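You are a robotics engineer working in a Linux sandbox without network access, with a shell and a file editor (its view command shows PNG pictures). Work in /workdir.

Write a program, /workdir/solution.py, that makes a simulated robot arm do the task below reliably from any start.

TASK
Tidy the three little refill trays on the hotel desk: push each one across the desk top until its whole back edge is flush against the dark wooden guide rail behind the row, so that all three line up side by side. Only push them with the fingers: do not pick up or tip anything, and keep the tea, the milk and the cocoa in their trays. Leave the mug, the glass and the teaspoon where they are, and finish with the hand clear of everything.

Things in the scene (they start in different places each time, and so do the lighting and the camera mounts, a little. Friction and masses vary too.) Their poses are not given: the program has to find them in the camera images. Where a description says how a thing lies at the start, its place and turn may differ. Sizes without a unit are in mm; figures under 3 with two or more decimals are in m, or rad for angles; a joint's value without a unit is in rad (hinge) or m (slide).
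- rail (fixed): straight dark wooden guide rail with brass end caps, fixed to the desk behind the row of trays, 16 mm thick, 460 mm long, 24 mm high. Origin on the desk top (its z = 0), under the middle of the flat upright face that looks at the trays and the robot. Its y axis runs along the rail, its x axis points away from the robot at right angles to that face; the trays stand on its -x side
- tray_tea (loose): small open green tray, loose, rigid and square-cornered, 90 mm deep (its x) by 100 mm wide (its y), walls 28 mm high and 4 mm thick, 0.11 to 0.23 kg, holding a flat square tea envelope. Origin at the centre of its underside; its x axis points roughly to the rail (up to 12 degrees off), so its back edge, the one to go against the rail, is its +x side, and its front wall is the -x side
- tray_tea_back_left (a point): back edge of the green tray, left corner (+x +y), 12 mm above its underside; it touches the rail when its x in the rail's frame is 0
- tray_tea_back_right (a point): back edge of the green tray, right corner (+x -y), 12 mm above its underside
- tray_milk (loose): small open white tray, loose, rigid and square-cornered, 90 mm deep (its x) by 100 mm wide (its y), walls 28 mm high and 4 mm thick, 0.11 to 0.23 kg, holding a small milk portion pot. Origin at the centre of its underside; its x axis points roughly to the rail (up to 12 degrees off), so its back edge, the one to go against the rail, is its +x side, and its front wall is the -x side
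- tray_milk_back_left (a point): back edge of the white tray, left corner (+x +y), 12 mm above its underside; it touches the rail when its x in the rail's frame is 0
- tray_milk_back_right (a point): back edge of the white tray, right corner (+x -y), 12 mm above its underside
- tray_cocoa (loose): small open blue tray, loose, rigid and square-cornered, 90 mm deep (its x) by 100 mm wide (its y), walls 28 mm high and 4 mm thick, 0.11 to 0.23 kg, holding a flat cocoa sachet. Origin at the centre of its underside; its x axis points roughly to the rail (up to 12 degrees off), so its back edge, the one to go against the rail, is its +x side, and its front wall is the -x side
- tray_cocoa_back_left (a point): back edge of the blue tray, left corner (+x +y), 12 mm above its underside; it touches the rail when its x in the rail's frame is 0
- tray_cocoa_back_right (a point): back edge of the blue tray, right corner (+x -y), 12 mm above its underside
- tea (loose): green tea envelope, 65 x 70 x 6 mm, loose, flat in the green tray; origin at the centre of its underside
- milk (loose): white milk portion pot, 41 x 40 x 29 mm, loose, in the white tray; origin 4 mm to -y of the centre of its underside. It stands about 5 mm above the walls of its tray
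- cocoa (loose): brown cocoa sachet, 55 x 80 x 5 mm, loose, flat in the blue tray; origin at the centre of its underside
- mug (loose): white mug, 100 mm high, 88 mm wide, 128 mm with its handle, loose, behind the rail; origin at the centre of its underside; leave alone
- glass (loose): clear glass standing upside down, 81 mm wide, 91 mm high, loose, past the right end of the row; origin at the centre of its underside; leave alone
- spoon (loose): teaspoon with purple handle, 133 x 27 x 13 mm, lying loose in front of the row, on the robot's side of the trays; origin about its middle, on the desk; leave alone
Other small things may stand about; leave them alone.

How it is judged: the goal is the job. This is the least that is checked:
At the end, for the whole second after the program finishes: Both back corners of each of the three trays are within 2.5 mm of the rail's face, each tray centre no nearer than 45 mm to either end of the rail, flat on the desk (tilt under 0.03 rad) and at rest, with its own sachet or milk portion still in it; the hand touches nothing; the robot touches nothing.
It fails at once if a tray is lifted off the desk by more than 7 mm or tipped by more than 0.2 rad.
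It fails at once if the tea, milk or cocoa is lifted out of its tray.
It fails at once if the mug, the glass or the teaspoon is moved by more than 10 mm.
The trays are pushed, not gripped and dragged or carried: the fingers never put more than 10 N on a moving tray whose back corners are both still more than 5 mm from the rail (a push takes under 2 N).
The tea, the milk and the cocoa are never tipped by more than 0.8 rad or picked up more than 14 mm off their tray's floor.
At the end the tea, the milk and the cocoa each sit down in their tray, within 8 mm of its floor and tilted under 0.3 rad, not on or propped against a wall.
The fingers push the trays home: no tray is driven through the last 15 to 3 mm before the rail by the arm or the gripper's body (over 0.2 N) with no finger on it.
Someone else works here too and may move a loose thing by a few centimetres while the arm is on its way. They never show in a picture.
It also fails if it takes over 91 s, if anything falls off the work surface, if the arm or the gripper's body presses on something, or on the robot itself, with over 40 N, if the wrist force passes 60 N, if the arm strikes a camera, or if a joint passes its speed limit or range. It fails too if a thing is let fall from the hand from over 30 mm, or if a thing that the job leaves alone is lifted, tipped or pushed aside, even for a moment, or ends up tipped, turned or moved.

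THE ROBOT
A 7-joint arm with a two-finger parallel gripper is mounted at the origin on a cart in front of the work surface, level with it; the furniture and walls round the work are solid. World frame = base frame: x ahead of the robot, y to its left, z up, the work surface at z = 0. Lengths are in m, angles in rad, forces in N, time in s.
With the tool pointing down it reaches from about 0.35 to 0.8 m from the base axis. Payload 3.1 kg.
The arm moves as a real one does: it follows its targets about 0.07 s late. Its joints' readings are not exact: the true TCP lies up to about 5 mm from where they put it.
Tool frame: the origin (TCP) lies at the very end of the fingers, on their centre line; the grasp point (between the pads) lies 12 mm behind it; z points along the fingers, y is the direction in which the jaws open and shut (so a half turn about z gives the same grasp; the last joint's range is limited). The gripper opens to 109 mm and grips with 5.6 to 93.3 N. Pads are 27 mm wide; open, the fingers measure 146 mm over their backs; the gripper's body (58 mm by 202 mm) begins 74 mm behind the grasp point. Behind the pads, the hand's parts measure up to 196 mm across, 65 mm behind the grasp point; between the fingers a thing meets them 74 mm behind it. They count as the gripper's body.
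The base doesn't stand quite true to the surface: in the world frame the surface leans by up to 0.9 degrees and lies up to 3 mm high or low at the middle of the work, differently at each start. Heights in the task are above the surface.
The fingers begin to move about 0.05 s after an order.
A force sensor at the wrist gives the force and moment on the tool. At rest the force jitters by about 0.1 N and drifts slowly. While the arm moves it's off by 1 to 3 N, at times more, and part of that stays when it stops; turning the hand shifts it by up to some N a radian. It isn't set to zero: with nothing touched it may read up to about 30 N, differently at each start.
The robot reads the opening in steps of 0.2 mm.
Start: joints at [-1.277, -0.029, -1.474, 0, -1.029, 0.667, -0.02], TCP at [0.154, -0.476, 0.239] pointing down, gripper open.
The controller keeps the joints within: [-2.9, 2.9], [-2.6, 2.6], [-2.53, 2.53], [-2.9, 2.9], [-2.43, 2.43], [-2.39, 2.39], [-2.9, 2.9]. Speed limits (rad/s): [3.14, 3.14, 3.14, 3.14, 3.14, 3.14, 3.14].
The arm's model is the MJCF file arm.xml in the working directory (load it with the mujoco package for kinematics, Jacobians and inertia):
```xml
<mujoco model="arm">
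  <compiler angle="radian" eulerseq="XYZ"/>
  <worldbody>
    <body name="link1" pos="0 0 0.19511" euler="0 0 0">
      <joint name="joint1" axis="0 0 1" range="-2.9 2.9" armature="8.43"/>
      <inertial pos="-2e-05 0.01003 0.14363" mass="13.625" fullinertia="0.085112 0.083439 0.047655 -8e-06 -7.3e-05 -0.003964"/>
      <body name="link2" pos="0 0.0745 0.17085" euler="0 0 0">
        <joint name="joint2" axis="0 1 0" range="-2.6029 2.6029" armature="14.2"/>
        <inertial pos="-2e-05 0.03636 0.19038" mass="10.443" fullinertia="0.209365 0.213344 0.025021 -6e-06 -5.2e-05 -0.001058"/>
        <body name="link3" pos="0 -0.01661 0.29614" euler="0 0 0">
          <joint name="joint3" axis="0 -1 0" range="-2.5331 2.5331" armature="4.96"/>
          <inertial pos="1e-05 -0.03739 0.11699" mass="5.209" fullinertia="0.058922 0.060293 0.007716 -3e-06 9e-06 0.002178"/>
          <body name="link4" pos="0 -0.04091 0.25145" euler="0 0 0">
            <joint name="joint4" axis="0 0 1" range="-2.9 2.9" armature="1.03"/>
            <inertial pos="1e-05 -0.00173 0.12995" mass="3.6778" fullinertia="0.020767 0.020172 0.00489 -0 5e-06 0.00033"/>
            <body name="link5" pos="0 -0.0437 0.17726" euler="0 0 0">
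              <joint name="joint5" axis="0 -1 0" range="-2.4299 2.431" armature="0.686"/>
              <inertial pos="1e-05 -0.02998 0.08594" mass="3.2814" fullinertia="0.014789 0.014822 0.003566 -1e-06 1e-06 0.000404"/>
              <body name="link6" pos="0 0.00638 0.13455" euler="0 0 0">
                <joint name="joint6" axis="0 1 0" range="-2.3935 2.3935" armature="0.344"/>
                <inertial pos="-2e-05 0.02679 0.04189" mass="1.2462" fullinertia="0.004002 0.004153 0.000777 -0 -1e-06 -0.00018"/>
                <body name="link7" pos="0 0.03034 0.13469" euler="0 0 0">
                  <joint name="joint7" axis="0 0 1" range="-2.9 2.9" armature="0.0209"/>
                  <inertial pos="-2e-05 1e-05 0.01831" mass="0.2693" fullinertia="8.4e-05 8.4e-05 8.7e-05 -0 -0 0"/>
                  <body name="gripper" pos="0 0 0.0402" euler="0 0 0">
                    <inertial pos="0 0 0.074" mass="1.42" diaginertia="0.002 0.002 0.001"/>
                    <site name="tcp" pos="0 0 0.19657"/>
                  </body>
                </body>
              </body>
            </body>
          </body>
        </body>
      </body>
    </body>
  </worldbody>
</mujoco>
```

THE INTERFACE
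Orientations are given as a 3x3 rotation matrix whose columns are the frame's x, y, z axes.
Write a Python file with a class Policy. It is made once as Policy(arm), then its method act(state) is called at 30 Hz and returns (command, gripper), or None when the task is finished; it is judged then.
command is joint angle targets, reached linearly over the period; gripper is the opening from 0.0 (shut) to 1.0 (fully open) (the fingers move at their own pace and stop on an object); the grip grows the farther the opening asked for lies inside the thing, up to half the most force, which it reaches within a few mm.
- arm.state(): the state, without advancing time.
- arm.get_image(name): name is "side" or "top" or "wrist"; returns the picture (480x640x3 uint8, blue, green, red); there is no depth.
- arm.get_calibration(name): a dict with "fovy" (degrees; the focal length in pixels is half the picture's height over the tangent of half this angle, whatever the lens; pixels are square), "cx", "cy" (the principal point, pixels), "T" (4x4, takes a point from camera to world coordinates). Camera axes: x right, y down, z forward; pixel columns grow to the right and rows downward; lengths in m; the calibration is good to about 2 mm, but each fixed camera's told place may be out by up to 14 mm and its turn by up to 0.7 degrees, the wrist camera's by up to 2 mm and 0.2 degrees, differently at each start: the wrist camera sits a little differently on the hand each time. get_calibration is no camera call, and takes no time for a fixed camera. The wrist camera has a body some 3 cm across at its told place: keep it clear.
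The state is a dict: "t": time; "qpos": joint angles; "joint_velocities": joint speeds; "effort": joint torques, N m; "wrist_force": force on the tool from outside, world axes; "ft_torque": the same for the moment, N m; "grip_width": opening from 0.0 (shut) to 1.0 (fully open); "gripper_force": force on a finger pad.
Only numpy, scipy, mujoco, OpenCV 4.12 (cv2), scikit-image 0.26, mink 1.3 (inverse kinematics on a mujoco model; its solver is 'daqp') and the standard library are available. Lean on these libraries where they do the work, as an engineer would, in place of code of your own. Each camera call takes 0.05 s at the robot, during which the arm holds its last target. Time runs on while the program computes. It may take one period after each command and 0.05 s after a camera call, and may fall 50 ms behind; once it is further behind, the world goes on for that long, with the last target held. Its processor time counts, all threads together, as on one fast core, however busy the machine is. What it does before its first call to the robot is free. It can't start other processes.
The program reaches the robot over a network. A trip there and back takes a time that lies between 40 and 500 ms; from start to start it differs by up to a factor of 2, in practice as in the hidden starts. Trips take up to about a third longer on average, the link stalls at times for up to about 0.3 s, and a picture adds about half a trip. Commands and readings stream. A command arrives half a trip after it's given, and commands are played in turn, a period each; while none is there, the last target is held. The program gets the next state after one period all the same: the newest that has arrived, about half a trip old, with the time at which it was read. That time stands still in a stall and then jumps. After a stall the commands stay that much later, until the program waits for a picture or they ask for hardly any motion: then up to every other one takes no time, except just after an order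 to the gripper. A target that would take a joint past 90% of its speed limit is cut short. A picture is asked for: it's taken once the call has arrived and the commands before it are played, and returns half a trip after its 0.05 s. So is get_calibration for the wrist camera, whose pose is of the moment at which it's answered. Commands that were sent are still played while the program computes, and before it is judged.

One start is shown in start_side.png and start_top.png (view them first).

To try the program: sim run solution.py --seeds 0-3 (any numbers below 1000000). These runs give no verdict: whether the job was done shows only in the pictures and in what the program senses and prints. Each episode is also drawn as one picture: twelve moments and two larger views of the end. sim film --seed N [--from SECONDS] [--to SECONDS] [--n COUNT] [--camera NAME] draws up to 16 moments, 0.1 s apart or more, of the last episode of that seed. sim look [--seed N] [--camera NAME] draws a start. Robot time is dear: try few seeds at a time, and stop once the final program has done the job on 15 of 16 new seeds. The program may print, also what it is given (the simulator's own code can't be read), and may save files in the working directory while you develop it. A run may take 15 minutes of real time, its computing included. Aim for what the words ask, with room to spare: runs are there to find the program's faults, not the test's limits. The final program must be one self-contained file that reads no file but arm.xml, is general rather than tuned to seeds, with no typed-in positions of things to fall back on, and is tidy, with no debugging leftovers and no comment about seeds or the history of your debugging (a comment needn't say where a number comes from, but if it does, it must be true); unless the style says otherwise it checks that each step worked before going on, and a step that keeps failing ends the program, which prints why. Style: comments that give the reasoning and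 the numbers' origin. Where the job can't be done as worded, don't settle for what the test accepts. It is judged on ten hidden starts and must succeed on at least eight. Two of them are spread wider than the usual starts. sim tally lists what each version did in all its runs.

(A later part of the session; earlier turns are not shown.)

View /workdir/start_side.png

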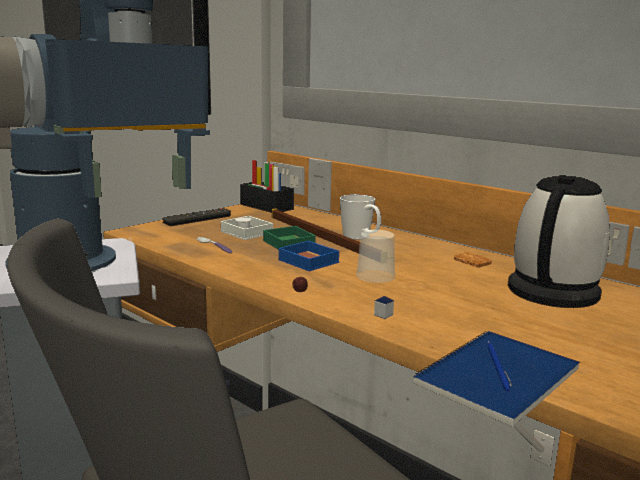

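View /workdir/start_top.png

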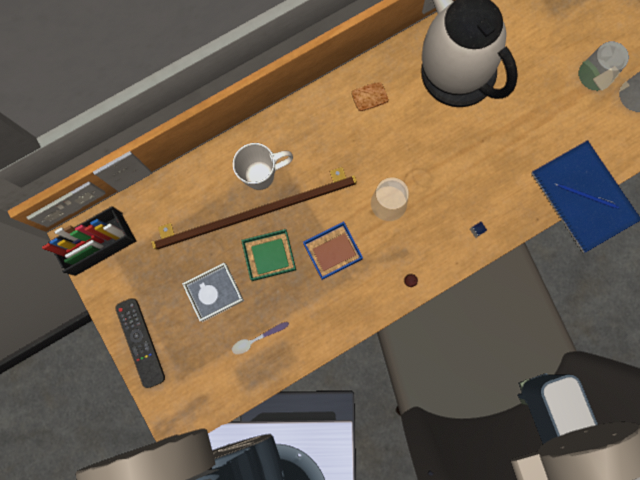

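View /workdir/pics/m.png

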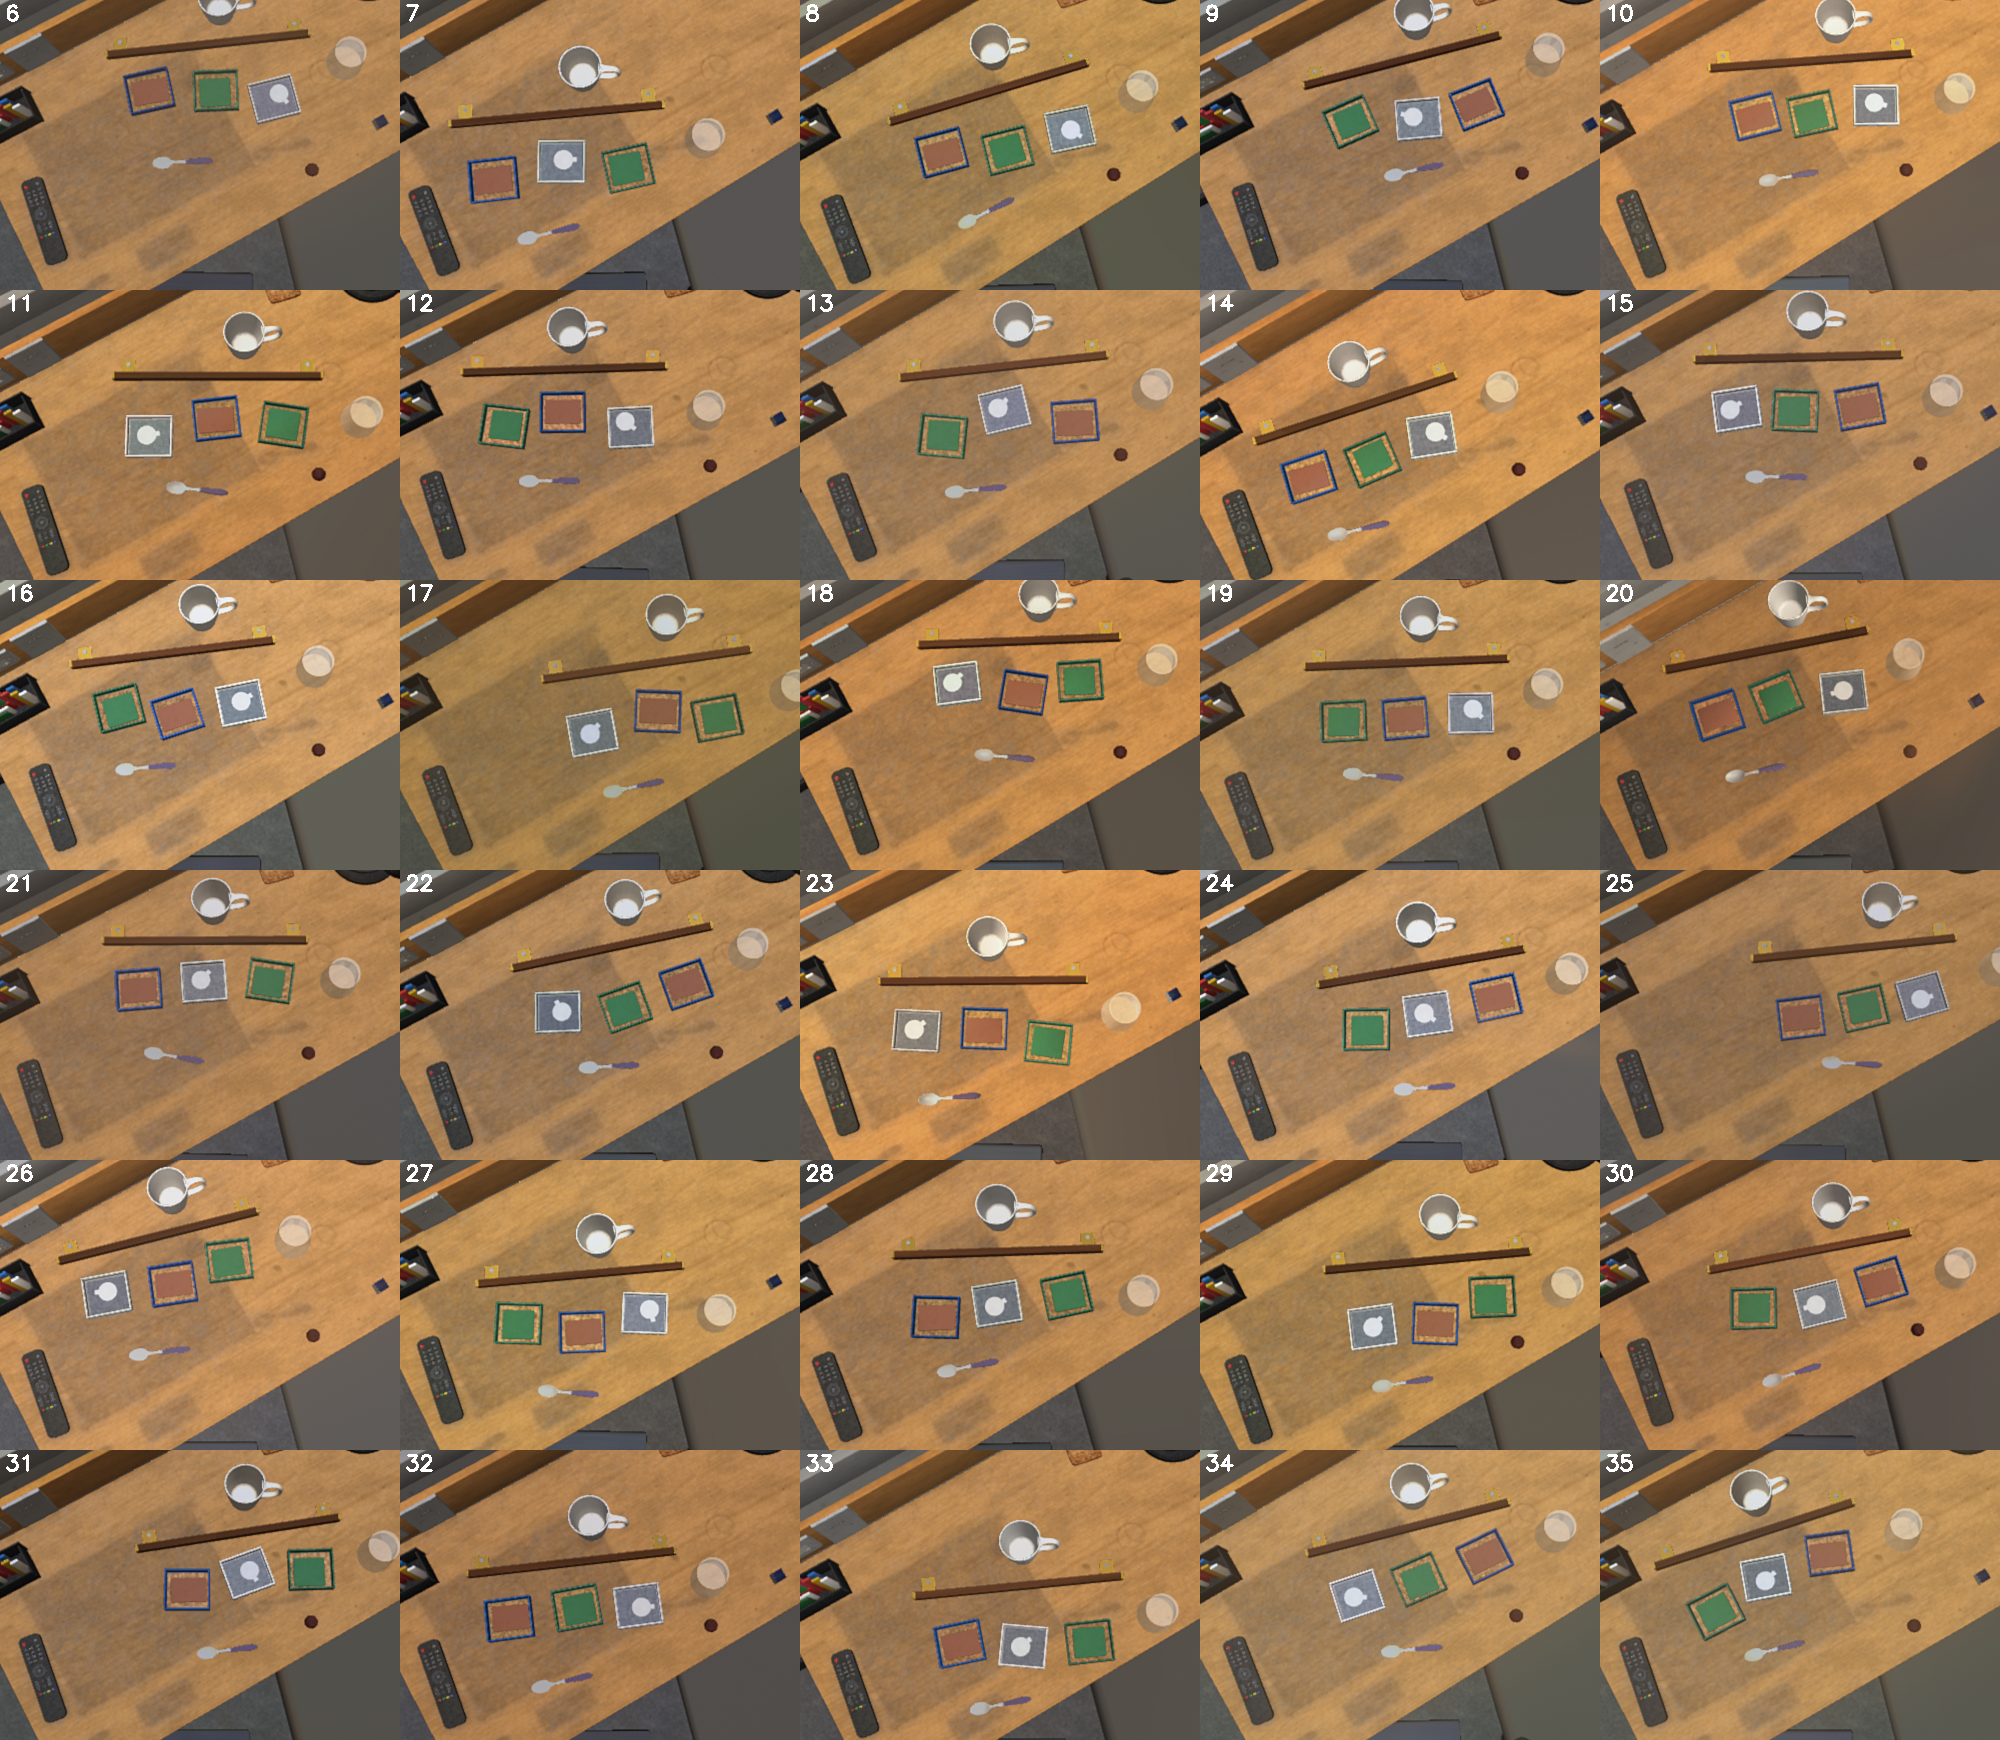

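```bash
cd /workdir; cat > solution.py <<'E'
"""Push three refill trays flush against the guide rail.

The overhead camera only finds the rail roughly (it may be 30 mm out).  All
that the fingers rely on is measured with the wrist camera from close by, so
that the errors of the joint readings largely cancel.  Each tray is pushed by
its front wall with both fingers, half open and square to the rail: two
contacts straighten a skewed tray as it slides.  The last millimetres are crept
until the wrist feels the rail, and the result is checked in a picture.

Lengths are in m, angles in rad, forces in N, times in s.
"""
import itertools
from dataclasses import dataclass, replace

import cv2
import mink
import mujoco
import numpy as np
from scipy.ndimage import gaussian_filter1d
from scipy.optimize import least_squares
from scipy.spatial.transform import Rotation

# ---- Given by the task -------------------------------------------------------
RATE = 30.0
TIME_LIMIT = 91.0
RAIL_LENGTH, RAIL_THICKNESS, RAIL_HEIGHT = 0.460, 0.016, 0.024
TRAY_HALF_X, TRAY_HALF_Y = 0.045, 0.050
JAW_TRAVEL = 0.109
FINGER_HALF_X = 0.0135          # the pads are 27 mm wide
FINGER_THICKNESS = 0.0185       # (146 mm over the backs - 109 mm opening) / 2
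FINGER_LENGTH = 0.077           # hand parts begin 65 mm behind the grasp point, 12 mm behind the tip
# The 4 mm walls are rounded on top, so from above their outline lies 2 mm below their 28 mm.
RIM_HEIGHT = 0.026

# ---- How the hand is held ----------------------------------------------------
# Leaning back makes the tips touch first, below the rail's top, so that seating
# cannot lever the tray over the rail; it also turns the camera towards the rail.
LEAN = 0.1
# Fingertip heights above the desk.  At 18 mm the tips overlap the 28 mm wall well,
# yet pass over the 13 mm spoon, and the hand's parts (95 mm) over the 91 mm glass.
PUSH_HEIGHT = 0.018
HOVER_HEIGHT = 0.048            # clears the tallest thing in a tray, the milk pot at 33 mm
TRAVEL_HEIGHT = 0.115           # clears the glass and the 100 mm mug
# (distance before the rail, height) from which the wrist camera sees the whole row.
FIRST_SURVEY = (0.175, 0.32)    # high, to allow for the overhead camera's error
FINAL_SURVEY = (0.120, 0.21)    # lower, to resolve a gap of a millimetre

# ---- Pushing -----------------------------------------------------------------
TRAVEL_SPEED, DESCENT_SPEED, PUSH_SPEED = 0.25, 0.06, 0.045    # peak values
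CREEP_SPEED = 0.004             # runs on about 1 mm while the news of a contact travels
CREEP_ZONE = 0.005              # either side of the expected contact; covers the calibration errors
SEAT_FORCE = 4.0                # above the drift of a moving sensor (up to 3 N)
BUMP_FORCE = 8.0                # a push takes under 2 N, the sensor adds up to 3 N
FLUSH = 0.0012                  # accepted gap: half of the 2.5 mm allowed
# Farthest a tray's centre may be from the rail's middle with all its back edge on the rail.
ROW_LIMIT = RAIL_LENGTH / 2 - TRAY_HALF_Y
MOVED = 0.004                   # more than two close looks disagree by: someone has shifted the tray
ATTEMPTS = 4                    # per tray

# Colour tests on (blue, green, red).  The desk is orange, so under a tinted lamp
# too none of them fires on it.
TRAY_COLOURS = {
    "tea": lambda b, g, r: (g > 1.15 * r) & (g > 1.1 * b),
    "cocoa": lambda b, g, r: (b > 1.4 * r) & (b > 1.15 * g),
    "milk": lambda b, g, r: (r < 1.35 * b) & (b < 1.3 * r) & (g < 1.2 * r) & (g > 50),
}


class Failure(Exception):
    """The job cannot go on."""


class Retry(Exception):
    """This attempt at a tray did not work; another may."""


@dataclass(frozen=True)
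class Pose:
    """A frame lying on the desk; z is the desk's height there as the robot measures it."""
    x: float
    y: float
    z: float
    yaw: float

    @property
    def origin(self):
        return np.array([self.x, self.y, self.z])

    @property
    def axes(self):
        c, s = np.cos(self.yaw), np.sin(self.yaw)
        return np.array([[c, -s, 0.0], [s, c, 0.0], [0.0, 0.0, 1.0]])

    def to_world(self, points):
        return np.asarray(points) @ self.axes.T + self.origin

    def to_local(self, points):
        return (np.asarray(points) - self.origin) @ self.axes


def tray_corners(tray, rail):
    """Back left, back right, front left and front right corners in the rail's frame."""
    corners = [(sx * TRAY_HALF_X, sy * TRAY_HALF_Y, 0.0) for sx in (1, -1) for sy in (1, -1)]
    return rail.to_local(tray.to_world(corners))[:, :2]


def gap_to_rail(tray, rail):
    """Distance from the rail's face of the back corner that is farther from it."""
    return -tray_corners(tray, rail)[:2, 0].min()


def is_home(tray, rail):
    return gap_to_rail(tray, rail) < FLUSH and abs(rail.to_local(tray.origin)[1]) < ROW_LIMIT


# ---- Vision ------------------------------------------------------------------
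class View:
    """A picture with its camera's geometry and a mask of the pixels that show the scene."""

    def __init__(self, image, calibration):
        self.image = image.astype(np.float32)
        self.usable = np.ones(image.shape[:2], np.float32)
        focal = image.shape[0] / 2 / np.tan(np.radians(calibration["fovy"]) / 2)
        lens = np.array([[focal, 0, calibration["cx"]], [0, focal, calibration["cy"]], [0, 0, 1]])
        pose = np.asarray(calibration["T"])
        self.eye = pose[:3, 3]
        self.projection = lens @ pose[:3, :3].T

    def pixels(self, points):
        p = (points - self.eye) @ self.projection.T
        return (p[..., :2] / p[..., 2:]).astype(np.float32)

    def sample(self, layer, points):
        """Values of a picture-sized layer at a 2-D array of world points; 0 off the picture."""
        return cv2.remap(layer, self.pixels(points), None, cv2.INTER_LINEAR)

    def hide_hand(self, tool, opening):
        """Mask the fingers and the body, padded by 4 mm for the camera mount's error."""
        pad = 0.004
        across = (-FINGER_HALF_X - pad, FINGER_HALF_X + pad)
        inner, outer = opening / 2 - pad, opening / 2 + FINGER_THICKNESS + pad
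        boxes = [(across, (side * inner, side * outer), (-FINGER_LENGTH, 0.0)) for side in (1, -1)]
        boxes.append(((-0.029, 0.029), (-0.101, 0.101), (-0.1, -FINGER_LENGTH)))
        for box in boxes:
            corners = np.array(list(itertools.product(*box))) @ tool[:3, :3].T + tool[:3, 3]
            cv2.fillConvexPoly(self.usable, cv2.convexHull(self.pixels(corners).astype(np.int32)), 0)


def desk_grid(frame, x_range, y_range, height, step):
    """World points of a level grid in `frame`; rows run along x, columns along y."""
    x, y = np.meshgrid(np.arange(*x_range, step), np.arange(*y_range, step), indexing="ij")
    return frame.to_world(np.stack([x, y, np.full_like(x, height)], axis=-1))


def find_rail(view, around, reach, turns, step):
    """Find a dark line of the rail's length with lighter desk on both sides, or None."""
    # Red separates rail and desk best; its logarithm makes the contrast independent of the lamp.
    light = np.log(view.image[..., 2] + 10) * view.usable
    flank, length = round(0.022 / step), round(RAIL_LENGTH / step)
    wide = reach + RAIL_LENGTH / 2
    best_score, best = 0.6, None        # at least 60% of the length must look like rail
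    for turn in turns:
        frame = replace(around, yaw=around.yaw + turn)
        grid = desk_grid(frame, (-reach, reach), (-wide, wide), RAIL_HEIGHT, step)
        flat = view.sample(light, grid)
        dip = np.minimum(np.roll(flat, flank, 0), np.roll(flat, -flank, 0)) - flat
        line = np.clip(dip / 0.25, 0, 1) * (flat > 0)       # a quarter darker counts in full
        score = cv2.blur(line, (length, round(RAIL_THICKNESS / step)), borderType=cv2.BORDER_CONSTANT)
        _, peak, _, (col, row) = cv2.minMaxLoc(score)
        if peak > best_score:
            x, y, _ = grid[row, col] - frame.axes[:, 0] * RAIL_THICKNESS / 2
            best_score, best = peak, replace(frame, x=x, y=y)
    return best


def find_edge(view, layer, frame, normal, distance, height, half_length, reach):
    """World points where `layer` rises most steeply across an expected straight edge.

    The edge lies `distance` along `normal` in `frame` and is sought `reach` either way.
    """
    along = np.arange(-half_length, half_length, 0.003)[:, None, None]
    step = 0.0002
    across = np.arange(-reach, reach, step)[None, :, None]
    tangent = np.array([-normal[1], normal[0], 0.0])
    points = frame.to_world(along * tangent + (distance + across) * normal + (0, 0, height))
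    # Smooth over about a pixel, whatever its size on the desk.
    middle = view.pixels(points[len(points) // 2, :2])
    per_pixel = 1 / np.linalg.norm(middle[1] - middle[0])
    slope = per_pixel * gaussian_filter1d(view.sample(layer, points), per_pixel, order=1, mode="nearest")
    rows, peak = np.arange(len(points)), slope.argmax(axis=1)
    visible = view.sample(view.usable, points).min(axis=1) > 0.99
    sharp = slope[rows, peak] > 4.0     # grey levels a pixel; the wood's grain is gentler
    return points[rows, peak][visible & sharp]


def misfit(view, points, frame, normal, distance, height):
    """How far outside an edge of `frame` the lines of sight through `points` pass."""
    rays = points - view.eye
    hits = view.eye + rays * ((frame.z + height - view.eye[2]) / rays[:, 2:])
    return frame.to_local(hits) @ normal - distance


def refine_rail(view, rail):
    """Fit the rail's far top edge, the one that no tray can hide; None if it isn't seen."""
    edge = (np.array([1.0, 0.0, 0.0]), RAIL_THICKNESS, RAIL_HEIGHT)

    def shifted(change):
        x, y, _ = rail.to_world([change[0], 0, 0])
        return replace(rail, x=x, y=y, yaw=rail.yaw + change[1])

    for reach in (0.008, 0.003):
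        points = find_edge(view, view.image[..., 2], rail, *edge, RAIL_LENGTH / 2 - 0.01, reach)
        if len(points) < 40:            # 120 mm of edge
            return None
        fit = least_squares(lambda c: 1e3 * misfit(view, points, shifted(c), *edge), [0.0, 0.0],
                            loss="cauchy", f_scale=0.5)
        rail = shifted(fit.x)
    return rail if np.mean(np.abs(fit.fun) < 1.0) > 0.6 else None


def find_tray(view, name, rail, x_range, y_range):
    """Measure a tray whose centre lies in the given part of the rail's frame, or None."""
    colour = TRAY_COLOURS[name](*cv2.split(view.image)).astype(np.float32) * view.usable
    step, half = 0.002, 0.080           # the template's grid and half size
    # At half the walls' height the parallax of their tops and feet balances.
    grid = desk_grid(rail, np.add(x_range, (-half, half)), np.add(y_range, (-half, half)),
                     RIM_HEIGHT / 2, step)
    flat = view.sample(colour, grid)
    cells = round(half / step)
    x, y = np.mgrid[-cells:cells + 1, -cells:cells + 1] * step
    best_score, best = 0.4, None        # at least 40% of the wall must show its colour
    for turn in np.radians(np.arange(-30, 31, 3)):
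        c, s = np.cos(turn), np.sin(turn)
        outside = np.maximum(np.abs(c * x + s * y) - TRAY_HALF_X, np.abs(c * y - s * x) - TRAY_HALF_Y)
        wall, surround = (outside > -0.005) & (outside < 0.001), (outside > 0.003) & (outside < 0.011)
        template = (wall / wall.sum() - surround / surround.sum()).astype(np.float32)
        _, peak, _, (col, row) = cv2.minMaxLoc(cv2.matchTemplate(flat, template, cv2.TM_CCORR))
        if peak > best_score:
            best_score, best = peak, Pose(*grid[row + cells, col + cells, :2], rail.z, rail.yaw + turn)
    return best and refine_tray(view, colour, best)


def refine_tray(view, colour, tray):
    """Fit the tray's outline.  Its known size also gives the desk's height under it."""
    near = desk_grid(tray, (-TRAY_HALF_X, TRAY_HALF_X), (-TRAY_HALF_Y, TRAY_HALF_Y), RIM_HEIGHT, 0.002)
    blue, _, red = np.median(view.sample(view.image, near)[view.sample(colour, near) > 0.5], axis=0)
    # This mix is zero on the tray however it is shaded, and high on the desk and the rail.
    warmth = view.image[..., 2] - red / blue * view.image[..., 0]
    for reach in (0.008, 0.004, 0.003):
        edges = []
        for axis, sign in itertools.product((0, 1), (1, -1)):
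            normal = sign * np.eye(3)[axis]
            distance, half_length = np.roll([TRAY_HALF_X, TRAY_HALF_Y], axis)
            # A wall seen from outside ends at its foot, one seen from inside at its rim.
            height = 0.0 if tray.to_local(view.eye) @ normal > distance else RIM_HEIGHT
            points = find_edge(view, warmth, tray, normal, distance, height, half_length - 0.008, reach)
            if len(points) >= 6:
                edges.append((points, normal, distance, height))
        if len(edges) < 3:              # three sides fix place, turn and size
            return None

        def errors(pose):
            return 1e3 * np.concatenate([misfit(view, p, Pose(*pose), *edge) for p, *edge in edges])

        fit = least_squares(errors, [tray.x, tray.y, tray.z, tray.yaw], loss="cauchy", f_scale=0.5)
        tray = Pose(*fit.x)
    # The desk's height is told to within 3 mm, its lean and the joints' errors add about 10 mm.
    return tray if np.mean(np.abs(fit.fun) < 1.0) > 0.7 and abs(tray.z) < 0.02 else None


def find_obstacles(view, tray, rail):
    """Whatever is not bare desk near the tray's front: (x, y) points in the rail's frame.

    Returns all the points, and those among them that don't have the low spoon's colours.
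    """
    x, y, _ = rail.to_local(tray.origin)
    grid = desk_grid(rail, (x - 0.12, x), (y - 0.09, y + 0.09), PUSH_HEIGHT, 0.001)
    seen = view.sample(view.usable, grid) > 0.99
    # Leave out the tray itself and the 3 mm by which parallax and blur widen it.
    seen &= (np.abs(tray.to_local(grid)[..., :2]) > (TRAY_HALF_X + 0.003, TRAY_HALF_Y + 0.003)).any(axis=-1)
    blue, green, red = cv2.split(cv2.GaussianBlur(view.sample(view.image, grid), (3, 3), 0) + 5)
    shades = np.log(np.stack([red / green, blue / green, red], axis=-1))
    # Most of the patch is desk.  Grain and shadow change its brightness much more than its hue.
    odd = seen & (np.abs(shades - np.median(shades[seen], axis=0)) > (0.17, 0.22, 0.6)).any(axis=-1)
    spoon = (blue > 0.8 * green) & (red > 0.9 * green) & (red < 1.3 * blue) & (blue > 70)
    local = rail.to_local(grid)[..., :2]
    # Opening removes specks of grain and the blurred fringes of things.
    return [local[cv2.morphologyEx(mask.astype(np.uint8), cv2.MORPH_OPEN, np.ones((4, 4))) > 0]
            for mask in (odd, odd & ~spoon)]


# ---- Planning a push (in the rail's frame) -----------------------------------
# From the TCP to the leading edge of the leaning fingertips.
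TIP_LEAD = FINGER_HALF_X * np.cos(LEAN)
# The TCP's x when it holds a tray against the rail.
SEATED_X = -2 * TRAY_HALF_X - TIP_LEAD


@dataclass(frozen=True)
class Push:
    opening: float      # of the jaws
    start_x: float      # where the fingers come down
    start_y: float
    touch_x: float      # where they meet the middle of the front wall
    end_y: float


def sideways_shift(tray, others, rail):
    """How far to steer the tray along the rail so that it fits its place in the row."""
    corners = tray_corners(tray, rail)
    # A skewed tray straightens about its front wall, so it ends up in line with that.
    natural = goal = corners[2:, 1].mean()
    margin = 0.005
    for other in others:
        span = tray_corners(other, rail)[:, 1]
        if span.mean() > natural:
            goal = min(goal, span.min() - TRAY_HALF_Y - margin)
        else:
            goal = max(goal, span.max() + TRAY_HALF_Y + margin)
    goal = np.clip(goal, margin - ROW_LIMIT, ROW_LIMIT - margin)
    # Steeper than about 30 degrees, the fingers would just slide along the wall.
    most = 0.6 * max(gap_to_rail(tray, rail) - CREEP_ZONE, 0.0)
    return np.clip(goal - natural, -most, most)


def plan_push(tray, rail, shift, obstacles):
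    """The widest, most central pair of contacts that keeps clear of the obstacles, or None."""
    left, right = tray_corners(tray, rail)[2:]
    middle = (left + right) / 2
    slope = (left[0] - right[0]) / (left[1] - right[1])
    centre_y = rail.to_local(tray.origin)[1]
    best_cost, best = np.inf, None
    for opening, offset, standoff in itertools.product(
            np.arange(0, 0.061, 0.01), np.arange(-0.02, 0.021, 0.005), (0.008, 0.005)):
        y, outer = middle[1] + offset, opening / 2 + FINGER_THICKNESS
        # Both fingers stay on the wall, with the tray's centre well between their outer edges.
        if abs(offset) + outer > TRAY_HALF_Y or max(abs(offset), abs(y - centre_y)) > outer - 0.008:
            continue
        wall_x = middle[0] + slope * offset - abs(slope) * outer
        x = wall_x - standoff - TIP_LEAD
        # Distance from the obstacles to the two strips that the fingers sweep up to the wall.
        dx = np.maximum(x - FINGER_HALF_X - obstacles[:, 0], obstacles[:, 0] - middle[0])
        dy = np.abs(np.abs(obstacles[:, 1] - y) - (opening / 2 + outer) / 2) - FINGER_THICKNESS / 2
        # More than 10 mm of room is no better; under 4 mm, calibration errors could use it up.
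        room = np.hypot(np.maximum(dx, 0), np.maximum(dy, 0)).min(initial=0.010)
        cost = -10 * room + abs(opening - 0.05) + 2 * abs(offset) - standoff
        if room > 0.004 and cost < best_cost:
            best_cost, best = cost, Push(opening, x, y, middle[0] - TIP_LEAD, y + shift)
    return best


# ---- The arm -----------------------------------------------------------------
def smooth_steps(duration):
    """Minimum-jerk progress from 0 to 1, a value a period; its peak rate is 1.875 / duration."""
    count = int(np.ceil(duration * RATE))
    u = np.arange(1, count + 1) / count
    return u ** 3 * (10 - 15 * u + 6 * u * u)


def hand_pose(rail, x, y, height):
    """Tool pose with the jaws along the rail and the camera on the rail's side."""
    turn = Rotation.from_euler("ZY", [rail.yaw, np.pi - LEAN]).as_matrix()
    return mink.SE3.from_rotation_and_translation(mink.SO3.from_matrix(turn), rail.to_world([x, y, height]))


class Policy:
    """The job is written as generators that yield once for every command period."""

    def __init__(self, arm):
        self.arm = arm
        model = mujoco.MjModel.from_xml_path("arm.xml")
        self.kinematics = mink.Configuration(model)
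        self.tool_task = mink.FrameTask("tcp", "site", position_cost=1.0, orientation_cost=0.5)
        # A weak pull to the start posture, turned to face the work, uses up the spare joint.
        self.posture_task = mink.PostureTask(model, cost=0.003)
        self.state = arm.state()
        self.posture = np.array(self.state["qpos"])
        self.target = self.posture.copy()
        self.opening = JAW_TRAVEL
        self.rail = None
        self.trays = {}
        self.steps = self.job()

    def act(self, state):
        self.state = state
        try:
            next(self.steps)
        except StopIteration:
            return None
        return self.target.copy(), self.opening / JAW_TRAVEL

    def say(self, text):
        print(f"{self.state['t']:5.1f} s  {text}")

    def tool(self, joints):
        self.kinematics.update(joints)
        return self.kinematics.get_transform_frame_to_world("tcp", "site")

    def place(self):
        """The commanded TCP in the rail's frame."""
        return self.rail.to_local(self.tool(self.target).translation())

    def force(self):
        """The wrist force in the rail's axes, with the sensor's unknown offset."""
        return np.asarray(self.state["wrist_force"]) @ self.rail.axes

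    def solve(self, pose, iterations=2):
        """Joint angles for a tool pose, starting from the present target."""
        x, y, _ = pose.translation()
        self.posture[0] = self.posture[6] = np.arctan2(y, x)
        self.posture_task.set_target(self.posture)
        self.tool_task.set_target(pose)
        self.kinematics.update(self.target)
        for _ in range(iterations):
            step = mink.solve_ik(self.kinematics, [self.tool_task, self.posture_task], 1.0, "daqp", damping=1e-3)
            self.kinematics.integrate_inplace(step, 1.0)
        if np.linalg.norm(self.tool_task.compute_error(self.kinematics)) > 0.003:
            raise Failure(f"the arm cannot reach {pose.translation().round(3)}")
        return self.kinematics.q.copy()

    def hold(self, duration):
        for _ in range(round(duration * RATE)):
            yield

    def swing(self, pose):
        """A joint-space move, for the long turn about the base."""
        start, end = self.target, self.solve(pose, iterations=50)
        # A peak of 1.3 rad/s is about 40% of the joints' limit.
        for share in smooth_steps(max(1.0, 1.875 * np.abs(end - start).max() / 1.3)):
            self.target = start + share * (end - start)
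            yield

    def move(self, x, y, height, speed=TRAVEL_SPEED, zero=None):
        """A straight move in the rail's frame; given the sensor's `zero`, it gives up on a bump."""
        start, end = self.tool(self.target), hand_pose(self.rail, x, y, height)
        distance = np.linalg.norm(end.translation() - start.translation())
        # The second term keeps the peak acceleration, 5.8 distance / duration^2, to 0.7 m/s^2.
        for share in smooth_steps(max(1.875 * distance / speed, np.sqrt(5.8 * distance / 0.7), 0.2)):
            if zero is not None and np.linalg.norm(self.force() - zero) > BUMP_FORCE:
                raise Retry("the hand met something unexpected")
            self.target = self.solve(start.interpolate(end, share))
            yield

    def withdraw(self):
        """Back off the wall before rising, so that friction can't lift the tray's front."""
        x, y, height = self.place()
        if height < HOVER_HEIGHT - 0.005:
            # Start from where the arm really is, which undoes any push still building up.
            x = min(x, self.rail.to_local(self.tool(self.state["qpos"]).translation())[0]) - 0.005
            yield from self.move(x, y, height)
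        if height < TRAVEL_HEIGHT - 0.005:
            yield from self.move(x, y, TRAVEL_HEIGHT)

    def look(self):
        """Let the arm catch up with its target (0.07 s late), then take a wrist picture."""
        yield from self.hold(0.2)
        view = View(self.arm.get_image("wrist"), self.arm.get_calibration("wrist"))
        self.state = self.arm.state()
        view.hide_hand(self.tool(self.target).as_matrix(), self.state["grip_width"] * JAW_TRAVEL)
        return view

    # ---- The job -------------------------------------------------------------
    def job(self):
        try:
            yield from self.find_row()
            attempts = dict.fromkeys(self.trays, 0)
            while waiting := [n for n, tray in self.trays.items() if not is_home(tray, self.rail)]:
                # The tray nearest the rail first: it can't be in the others' way afterwards.
                name = min(waiting, key=lambda n: (attempts[n], gap_to_rail(self.trays[n], self.rail)))
                attempts[name] += 1
                if attempts[name] > ATTEMPTS:
                    raise Failure(f"the {name} tray is not home after {ATTEMPTS} attempts")
                if self.state["t"] > TIME_LIMIT - 12:
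                    raise Failure(f"no time is left to push the {name} tray")
                try:
                    yield from self.tidy(name)
                except Retry as problem:
                    self.say(f"{name}: {problem}")
                    yield from self.withdraw()
                    yield from self.survey(*FIRST_SURVEY)
                if all(is_home(tray, self.rail) for tray in self.trays.values()):
                    # A tray done earlier may have been disturbed since.
                    yield from self.survey(*FINAL_SURVEY)
            self.say("done: all three trays are flush against the rail")
        except Failure as problem:
            self.say(f"giving up: {problem}")
            if self.rail is not None:
                yield from self.withdraw()
        yield from self.hold(0.3)

    def find_row(self):
        """Find the rail from overhead, go there and measure it and the trays properly."""
        # Search the arm's whole reach (0.35 to 0.8 m) for a rail that faces the robot.
        reach = Pose(0.575, 0.0, 0.0, 0.0)
        for _ in range(3):
            view = View(self.arm.get_image("top"), self.arm.get_calibration("top"))
            rail = find_rail(view, reach, 0.26, np.radians(np.arange(-45, 46, 1.5)), 0.004)
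            if rail is not None:
                break
        else:
            raise Failure("the overhead camera does not show the rail")
        yield from self.swing(hand_pose(rail, -FIRST_SURVEY[0], 0.0, FIRST_SURVEY[1]))
        for _ in range(3):
            view = yield from self.look()
            self.rail = find_rail(view, rail, 0.08, np.radians(np.arange(-3, 3.1, 0.5)), 0.002)
            if self.rail is not None:
                break
        else:
            raise Failure("the wrist camera does not show the rail")
        if not self.measure_row(view):
            yield from self.survey(*FIRST_SURVEY)

    def measure_row(self, view):
        """Update all the trays and the rail from one picture; False if one is not seen."""
        trays = {name: find_tray(view, name, self.rail, (-0.22, -0.035), (-0.25, 0.25)) for name in TRAY_COLOURS}
        if None in trays.values():
            return False
        rail = refine_rail(view, replace(self.rail, z=np.mean([tray.z for tray in trays.values()])))
        if rail is None:
            return False
        self.rail, self.trays = rail, trays
        self.say("gaps to the rail: " + ", ".join(
            f"{name} {1e3 * gap_to_rail(tray, rail):.1f} mm" for name, tray in trays.items()))
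        return True

    def survey(self, before, height):
        """Look at the whole row, from other places if the first does not show everything."""
        for back, aside, up in ((0, 0, 0), (0.03, 0.03, 0.06), (0.0, -0.03, 0.08)):
            yield from self.move(-before - back, aside, height + up)
            if self.measure_row((yield from self.look())):
                return
        raise Failure("the rail and the three trays cannot all be seen")

    def measure_tray(self, name):
        """Take a close look at one tray, which someone may have moved by some centimetres."""
        view = yield from self.look()
        x, y, _ = self.rail.to_local(self.trays[name].origin)
        tray = find_tray(view, name, self.rail, (x - 0.06, x + 0.06), (y - 0.06, y + 0.06))
        if tray is None:
            raise Retry("the tray is not where it was expected")
        self.trays[name] = tray
        # Heights from now on are taken from the desk under this tray.
        self.rail = replace(self.rail, z=tray.z)
        return view

    def tidy(self, name):
        """One attempt at a tray: get behind it, push it home, check."""
        push = yield from self.choose_push(name)
        self.opening = push.opening
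        # Look again just above the walls and once more behind the tray: the plan
        # only holds while nobody has moved it.
        planned = tray_corners(self.trays[name], self.rail)
        yield from self.move(push.start_x, push.start_y, HOVER_HEIGHT)
        yield from self.confirm(name, planned)
        yield from self.move(push.start_x, push.start_y, PUSH_HEIGHT, DESCENT_SPEED, zero=self.force())
        yield from self.confirm(name, planned)

        zero = self.force()
        pause_x = max(SEATED_X - CREEP_ZONE, push.start_x)
        if abs(push.end_y - push.start_y) > 0.002 and push.touch_x < pause_x:
            # Steering needs friction, so meet the wall squarely before going aslant.
            yield from self.move(push.touch_x, push.start_y, PUSH_HEIGHT, PUSH_SPEED, zero)
        yield from self.move(pause_x, push.end_y, PUSH_HEIGHT, PUSH_SPEED, zero)
        felt = yield from self.seat(push.end_y)
        yield from self.withdraw()

        x, y, _ = self.rail.to_world([-TRAY_HALF_X, push.end_y, 0.0])
        self.trays[name] = replace(self.rail, x=x, y=y)
        view = yield from self.measure_tray(name)
        rail = refine_rail(view, self.rail)
        if rail is None:
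            raise Retry("the rail cannot be seen behind the tray")
        self.shift_rail(rail, name)
        self.say(f"{name}: pushed, rail {'felt' if felt else 'not felt'}, "
                 f"gap {1e3 * gap_to_rail(self.trays[name], rail):.1f} mm")

    def shift_rail(self, rail, name):
        """Adopt a new measurement of the rail; the trays not seen with it keep their gaps."""
        for other, tray in self.trays.items():
            if other != name:
                x, y, _ = rail.to_world(self.rail.to_local(tray.origin))
                self.trays[other] = Pose(x, y, tray.z, tray.yaw + rail.yaw - self.rail.yaw)
        self.rail = rail

    def choose_push(self, name):
        """Look at the tray and the desk before it, and pick where the fingers go."""
        for _ in range(3):
            # From 55 mm before the front wall the camera sees both the tray and the landing place.
            x, y = tray_corners(self.trays[name], self.rail)[2:].mean(axis=0)
            yield from self.move(x - 0.055, y, TRAVEL_HEIGHT)
            view = yield from self.measure_tray(name)
            tray = self.trays[name]
            if np.linalg.norm(tray_corners(tray, self.rail)[2:].mean(axis=0) - (x, y)) < 0.012:
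                break
            self.say(f"{name}: the tray has been moved")
        shift = sideways_shift(tray, [t for n, t in self.trays.items() if n != name], self.rail)
        # Keep away from everything if there is room; if not, pass over the spoon.
        for obstacles in find_obstacles(view, tray, self.rail):
            if push := plan_push(tray, self.rail, shift, obstacles):
                return push
        raise Retry("there is no room for the fingers in front of the tray")

    def confirm(self, name, planned):
        yield from self.measure_tray(name)
        if np.abs(tray_corners(self.trays[name], self.rail) - planned).max() > MOVED:
            raise Retry("the tray has been moved")

    def seat(self, y):
        """Creep on until the rail pushes back; returns whether it did."""
        # The sensor's zero shifts with motion, so take it afresh once the readings have caught up.
        yield from self.hold(0.3)
        zero, x, read_at = self.force()[0], self.place()[0], None
        while x < SEATED_X + CREEP_ZONE:
            if zero - self.force()[0] > SEAT_FORCE:
                return True
            if self.state["t"] != read_at:      # don't creep on blindly while the link stalls
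                x += CREEP_SPEED / RATE
                self.target = self.solve(hand_pose(self.rail, x, y, PUSH_HEIGHT))
            read_at = self.state["t"]
            yield
        return False
E
cat > dev/off.py <<'E'
import sys; sys.path.insert(0,'.')
from solution import *
import pickle,time
np.set_printoptions(precision=2,suppress=True)
D=pickle.load(open('dev/q.pkl','rb'))
m=mujoco.MjModel.from_xml_path('arm.xml'); c=mink.Configuration(m)
def V(i):
    n,im,k,st=D[i]; v=View(im,k)
    if n=='wrist':
        c.update(st['qpos']); v.hide_hand(c.get_transform_frame_to_world('tcp','site').as_matrix(),st['grip_width']*JAW_TRAVEL)
    return v
f=lambda p: p and np.array([p.x*1e3,p.y*1e3,p.z*1e3,np.degrees(p.yaw)])
tiles=[]
for s in range(36):
    im=cv2.imread(f'dev/top/{s}.png'); v=View(im,D[0][2]); t=time.process_time()
    r=find_rail(v,Pose(.575,0,0,0),.26,np.radians(np.arange(-45,46,1.5)),.004); print(s,f(r),round(time.process_time()-t,2))
    if r:
        p=v.pixels(r.to_world([[0,-.23,.024],[0,.23,.024]])).astype(int); cv2.line(im,tuple(p[0]),tuple(p[1]),(0,255,0),1)
    tiles.append(im[110:310,120:480])
    if s==0: r0=r
cv2.imwrite('pics/m.png',np.vstack([np.hstack(tiles[i:i+4]) for i in range(0,36,4)]))
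t=time.process_time();rail=find_rail(V(1),r0,.08,np.radians(np.arange(-3,3.1,.5)),.002); print(f(rail),time.process_time()-t)
for i in (1,3,4,7,8):
    v=V(i)
    for n in TRAY_COLOURS:
        t=time.process_time();tr=find_tray(v,n,rail,(-.22,-.035),(-.25,.25)); dt=time.process_time()-t
        if tr: print(i,n,f(tr),f(refine_rail(v,replace(rail,z=tr.z))),round(dt,3))
E
python dev/off.py
```

View /workdir/pics/m.png

```text
0 [721.67 241.22   0.    28.5 ] 0.17
1 [659.01  74.31   0.    19.5 ] 0.16
2 [616.52 -27.87   0.     3.  ] 0.15
3 [620.36 -21.03   0.    12.  ] 0.19
4 [919.94 -95.9    0.    31.5 ] 0.16
5 [708.31 265.83   0.    28.5 ] 0.16
6 [736.63 -45.35   0.     6.  ] 0.16
7 [581.78  66.74   0.     4.5 ] 0.2
8 [629.97  -2.49   0.    16.5 ] 0.18
9 [703.09 -29.86   0.    15.  ] 0.16
10 [701.66 -47.44   0.     3.  ] 0.2
11 [754.42 172.52   0.    28.5 ] 0.15
12 [657.66  52.18   0.     1.5 ] 0.17
13 [662.93 -32.99   0.     6.  ] 0.17
14 [744.38 190.59   0.    31.5 ] 0.21
15 [683.64 -23.16   0.     1.5 ] 0.17
16 [674.72  39.35   0.     7.5 ] 0.16
17 [ 647.95 -128.17    0.      9.  ] 0.24
18 [759.31 168.77   0.    30.  ] 0.2
19 [652.18 -43.99   0.     1.5 ] 0.18
20 [680.39  45.98   0.    10.5 ] 0.17
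21 [698.88 294.32   0.    27.  ] 0.18
22 [745.18 181.16   0.    28.5 ] 0.17
23 [587.  10.   0.   0.] 0.15
24 [619.43 -75.98   0.     9.  ] 0.16
25 [ 658.72 -146.05    0.      6.  ] 0.2
26 [666.32  65.12   0.    13.5 ] 0.21
27 [582.19  10.6    0.     4.5 ] 0.25
28 [627.56 -20.63   0.     1.5 ] 0.23
29 [754.42 172.52   0.    28.5 ] 0.19
30 [633.49 -52.21   0.    10.5 ] 0.2
31 [ 649.4  -111.74    0.      9.  ] 0.19
32 [583.38  35.07   0.     6.  ] 0.2
33 [533.33 -62.7    0.     6.  ] 0.15
34 [661.63 -45.12   0.    15.  ] 0.14
35 [648.28  72.18   0.    18.  ] 0.12
None 0.024777308999999192
Traceback (most recent call last):
  File "/workdir/dev/off.py", line 26, in <module>
    t=time.process_time();tr=find_tray(v,n,rail,(-.22,-.035),(-.25,.25)); dt=time.process_time()-t
                             ~~~~~~~~~^^^^^^^^^^^^^^^^^^^^^^^^^^^^^^^^^^
  File "/workdir/solution.py", line 226, in find_tray
    grid = desk_grid(rail, np.add(x_range, (-half, half)), np.add(y_range, (-half, half)),
  File "/workdir/solution.py", line 152, in desk_grid
    return frame.to_world(np.stack([x, y, np.full_like(x, height)], axis=-1))
           ^^^^^^^^^^^^^^
AttributeError: 'NoneType' object has no attribute 'to_world'
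```

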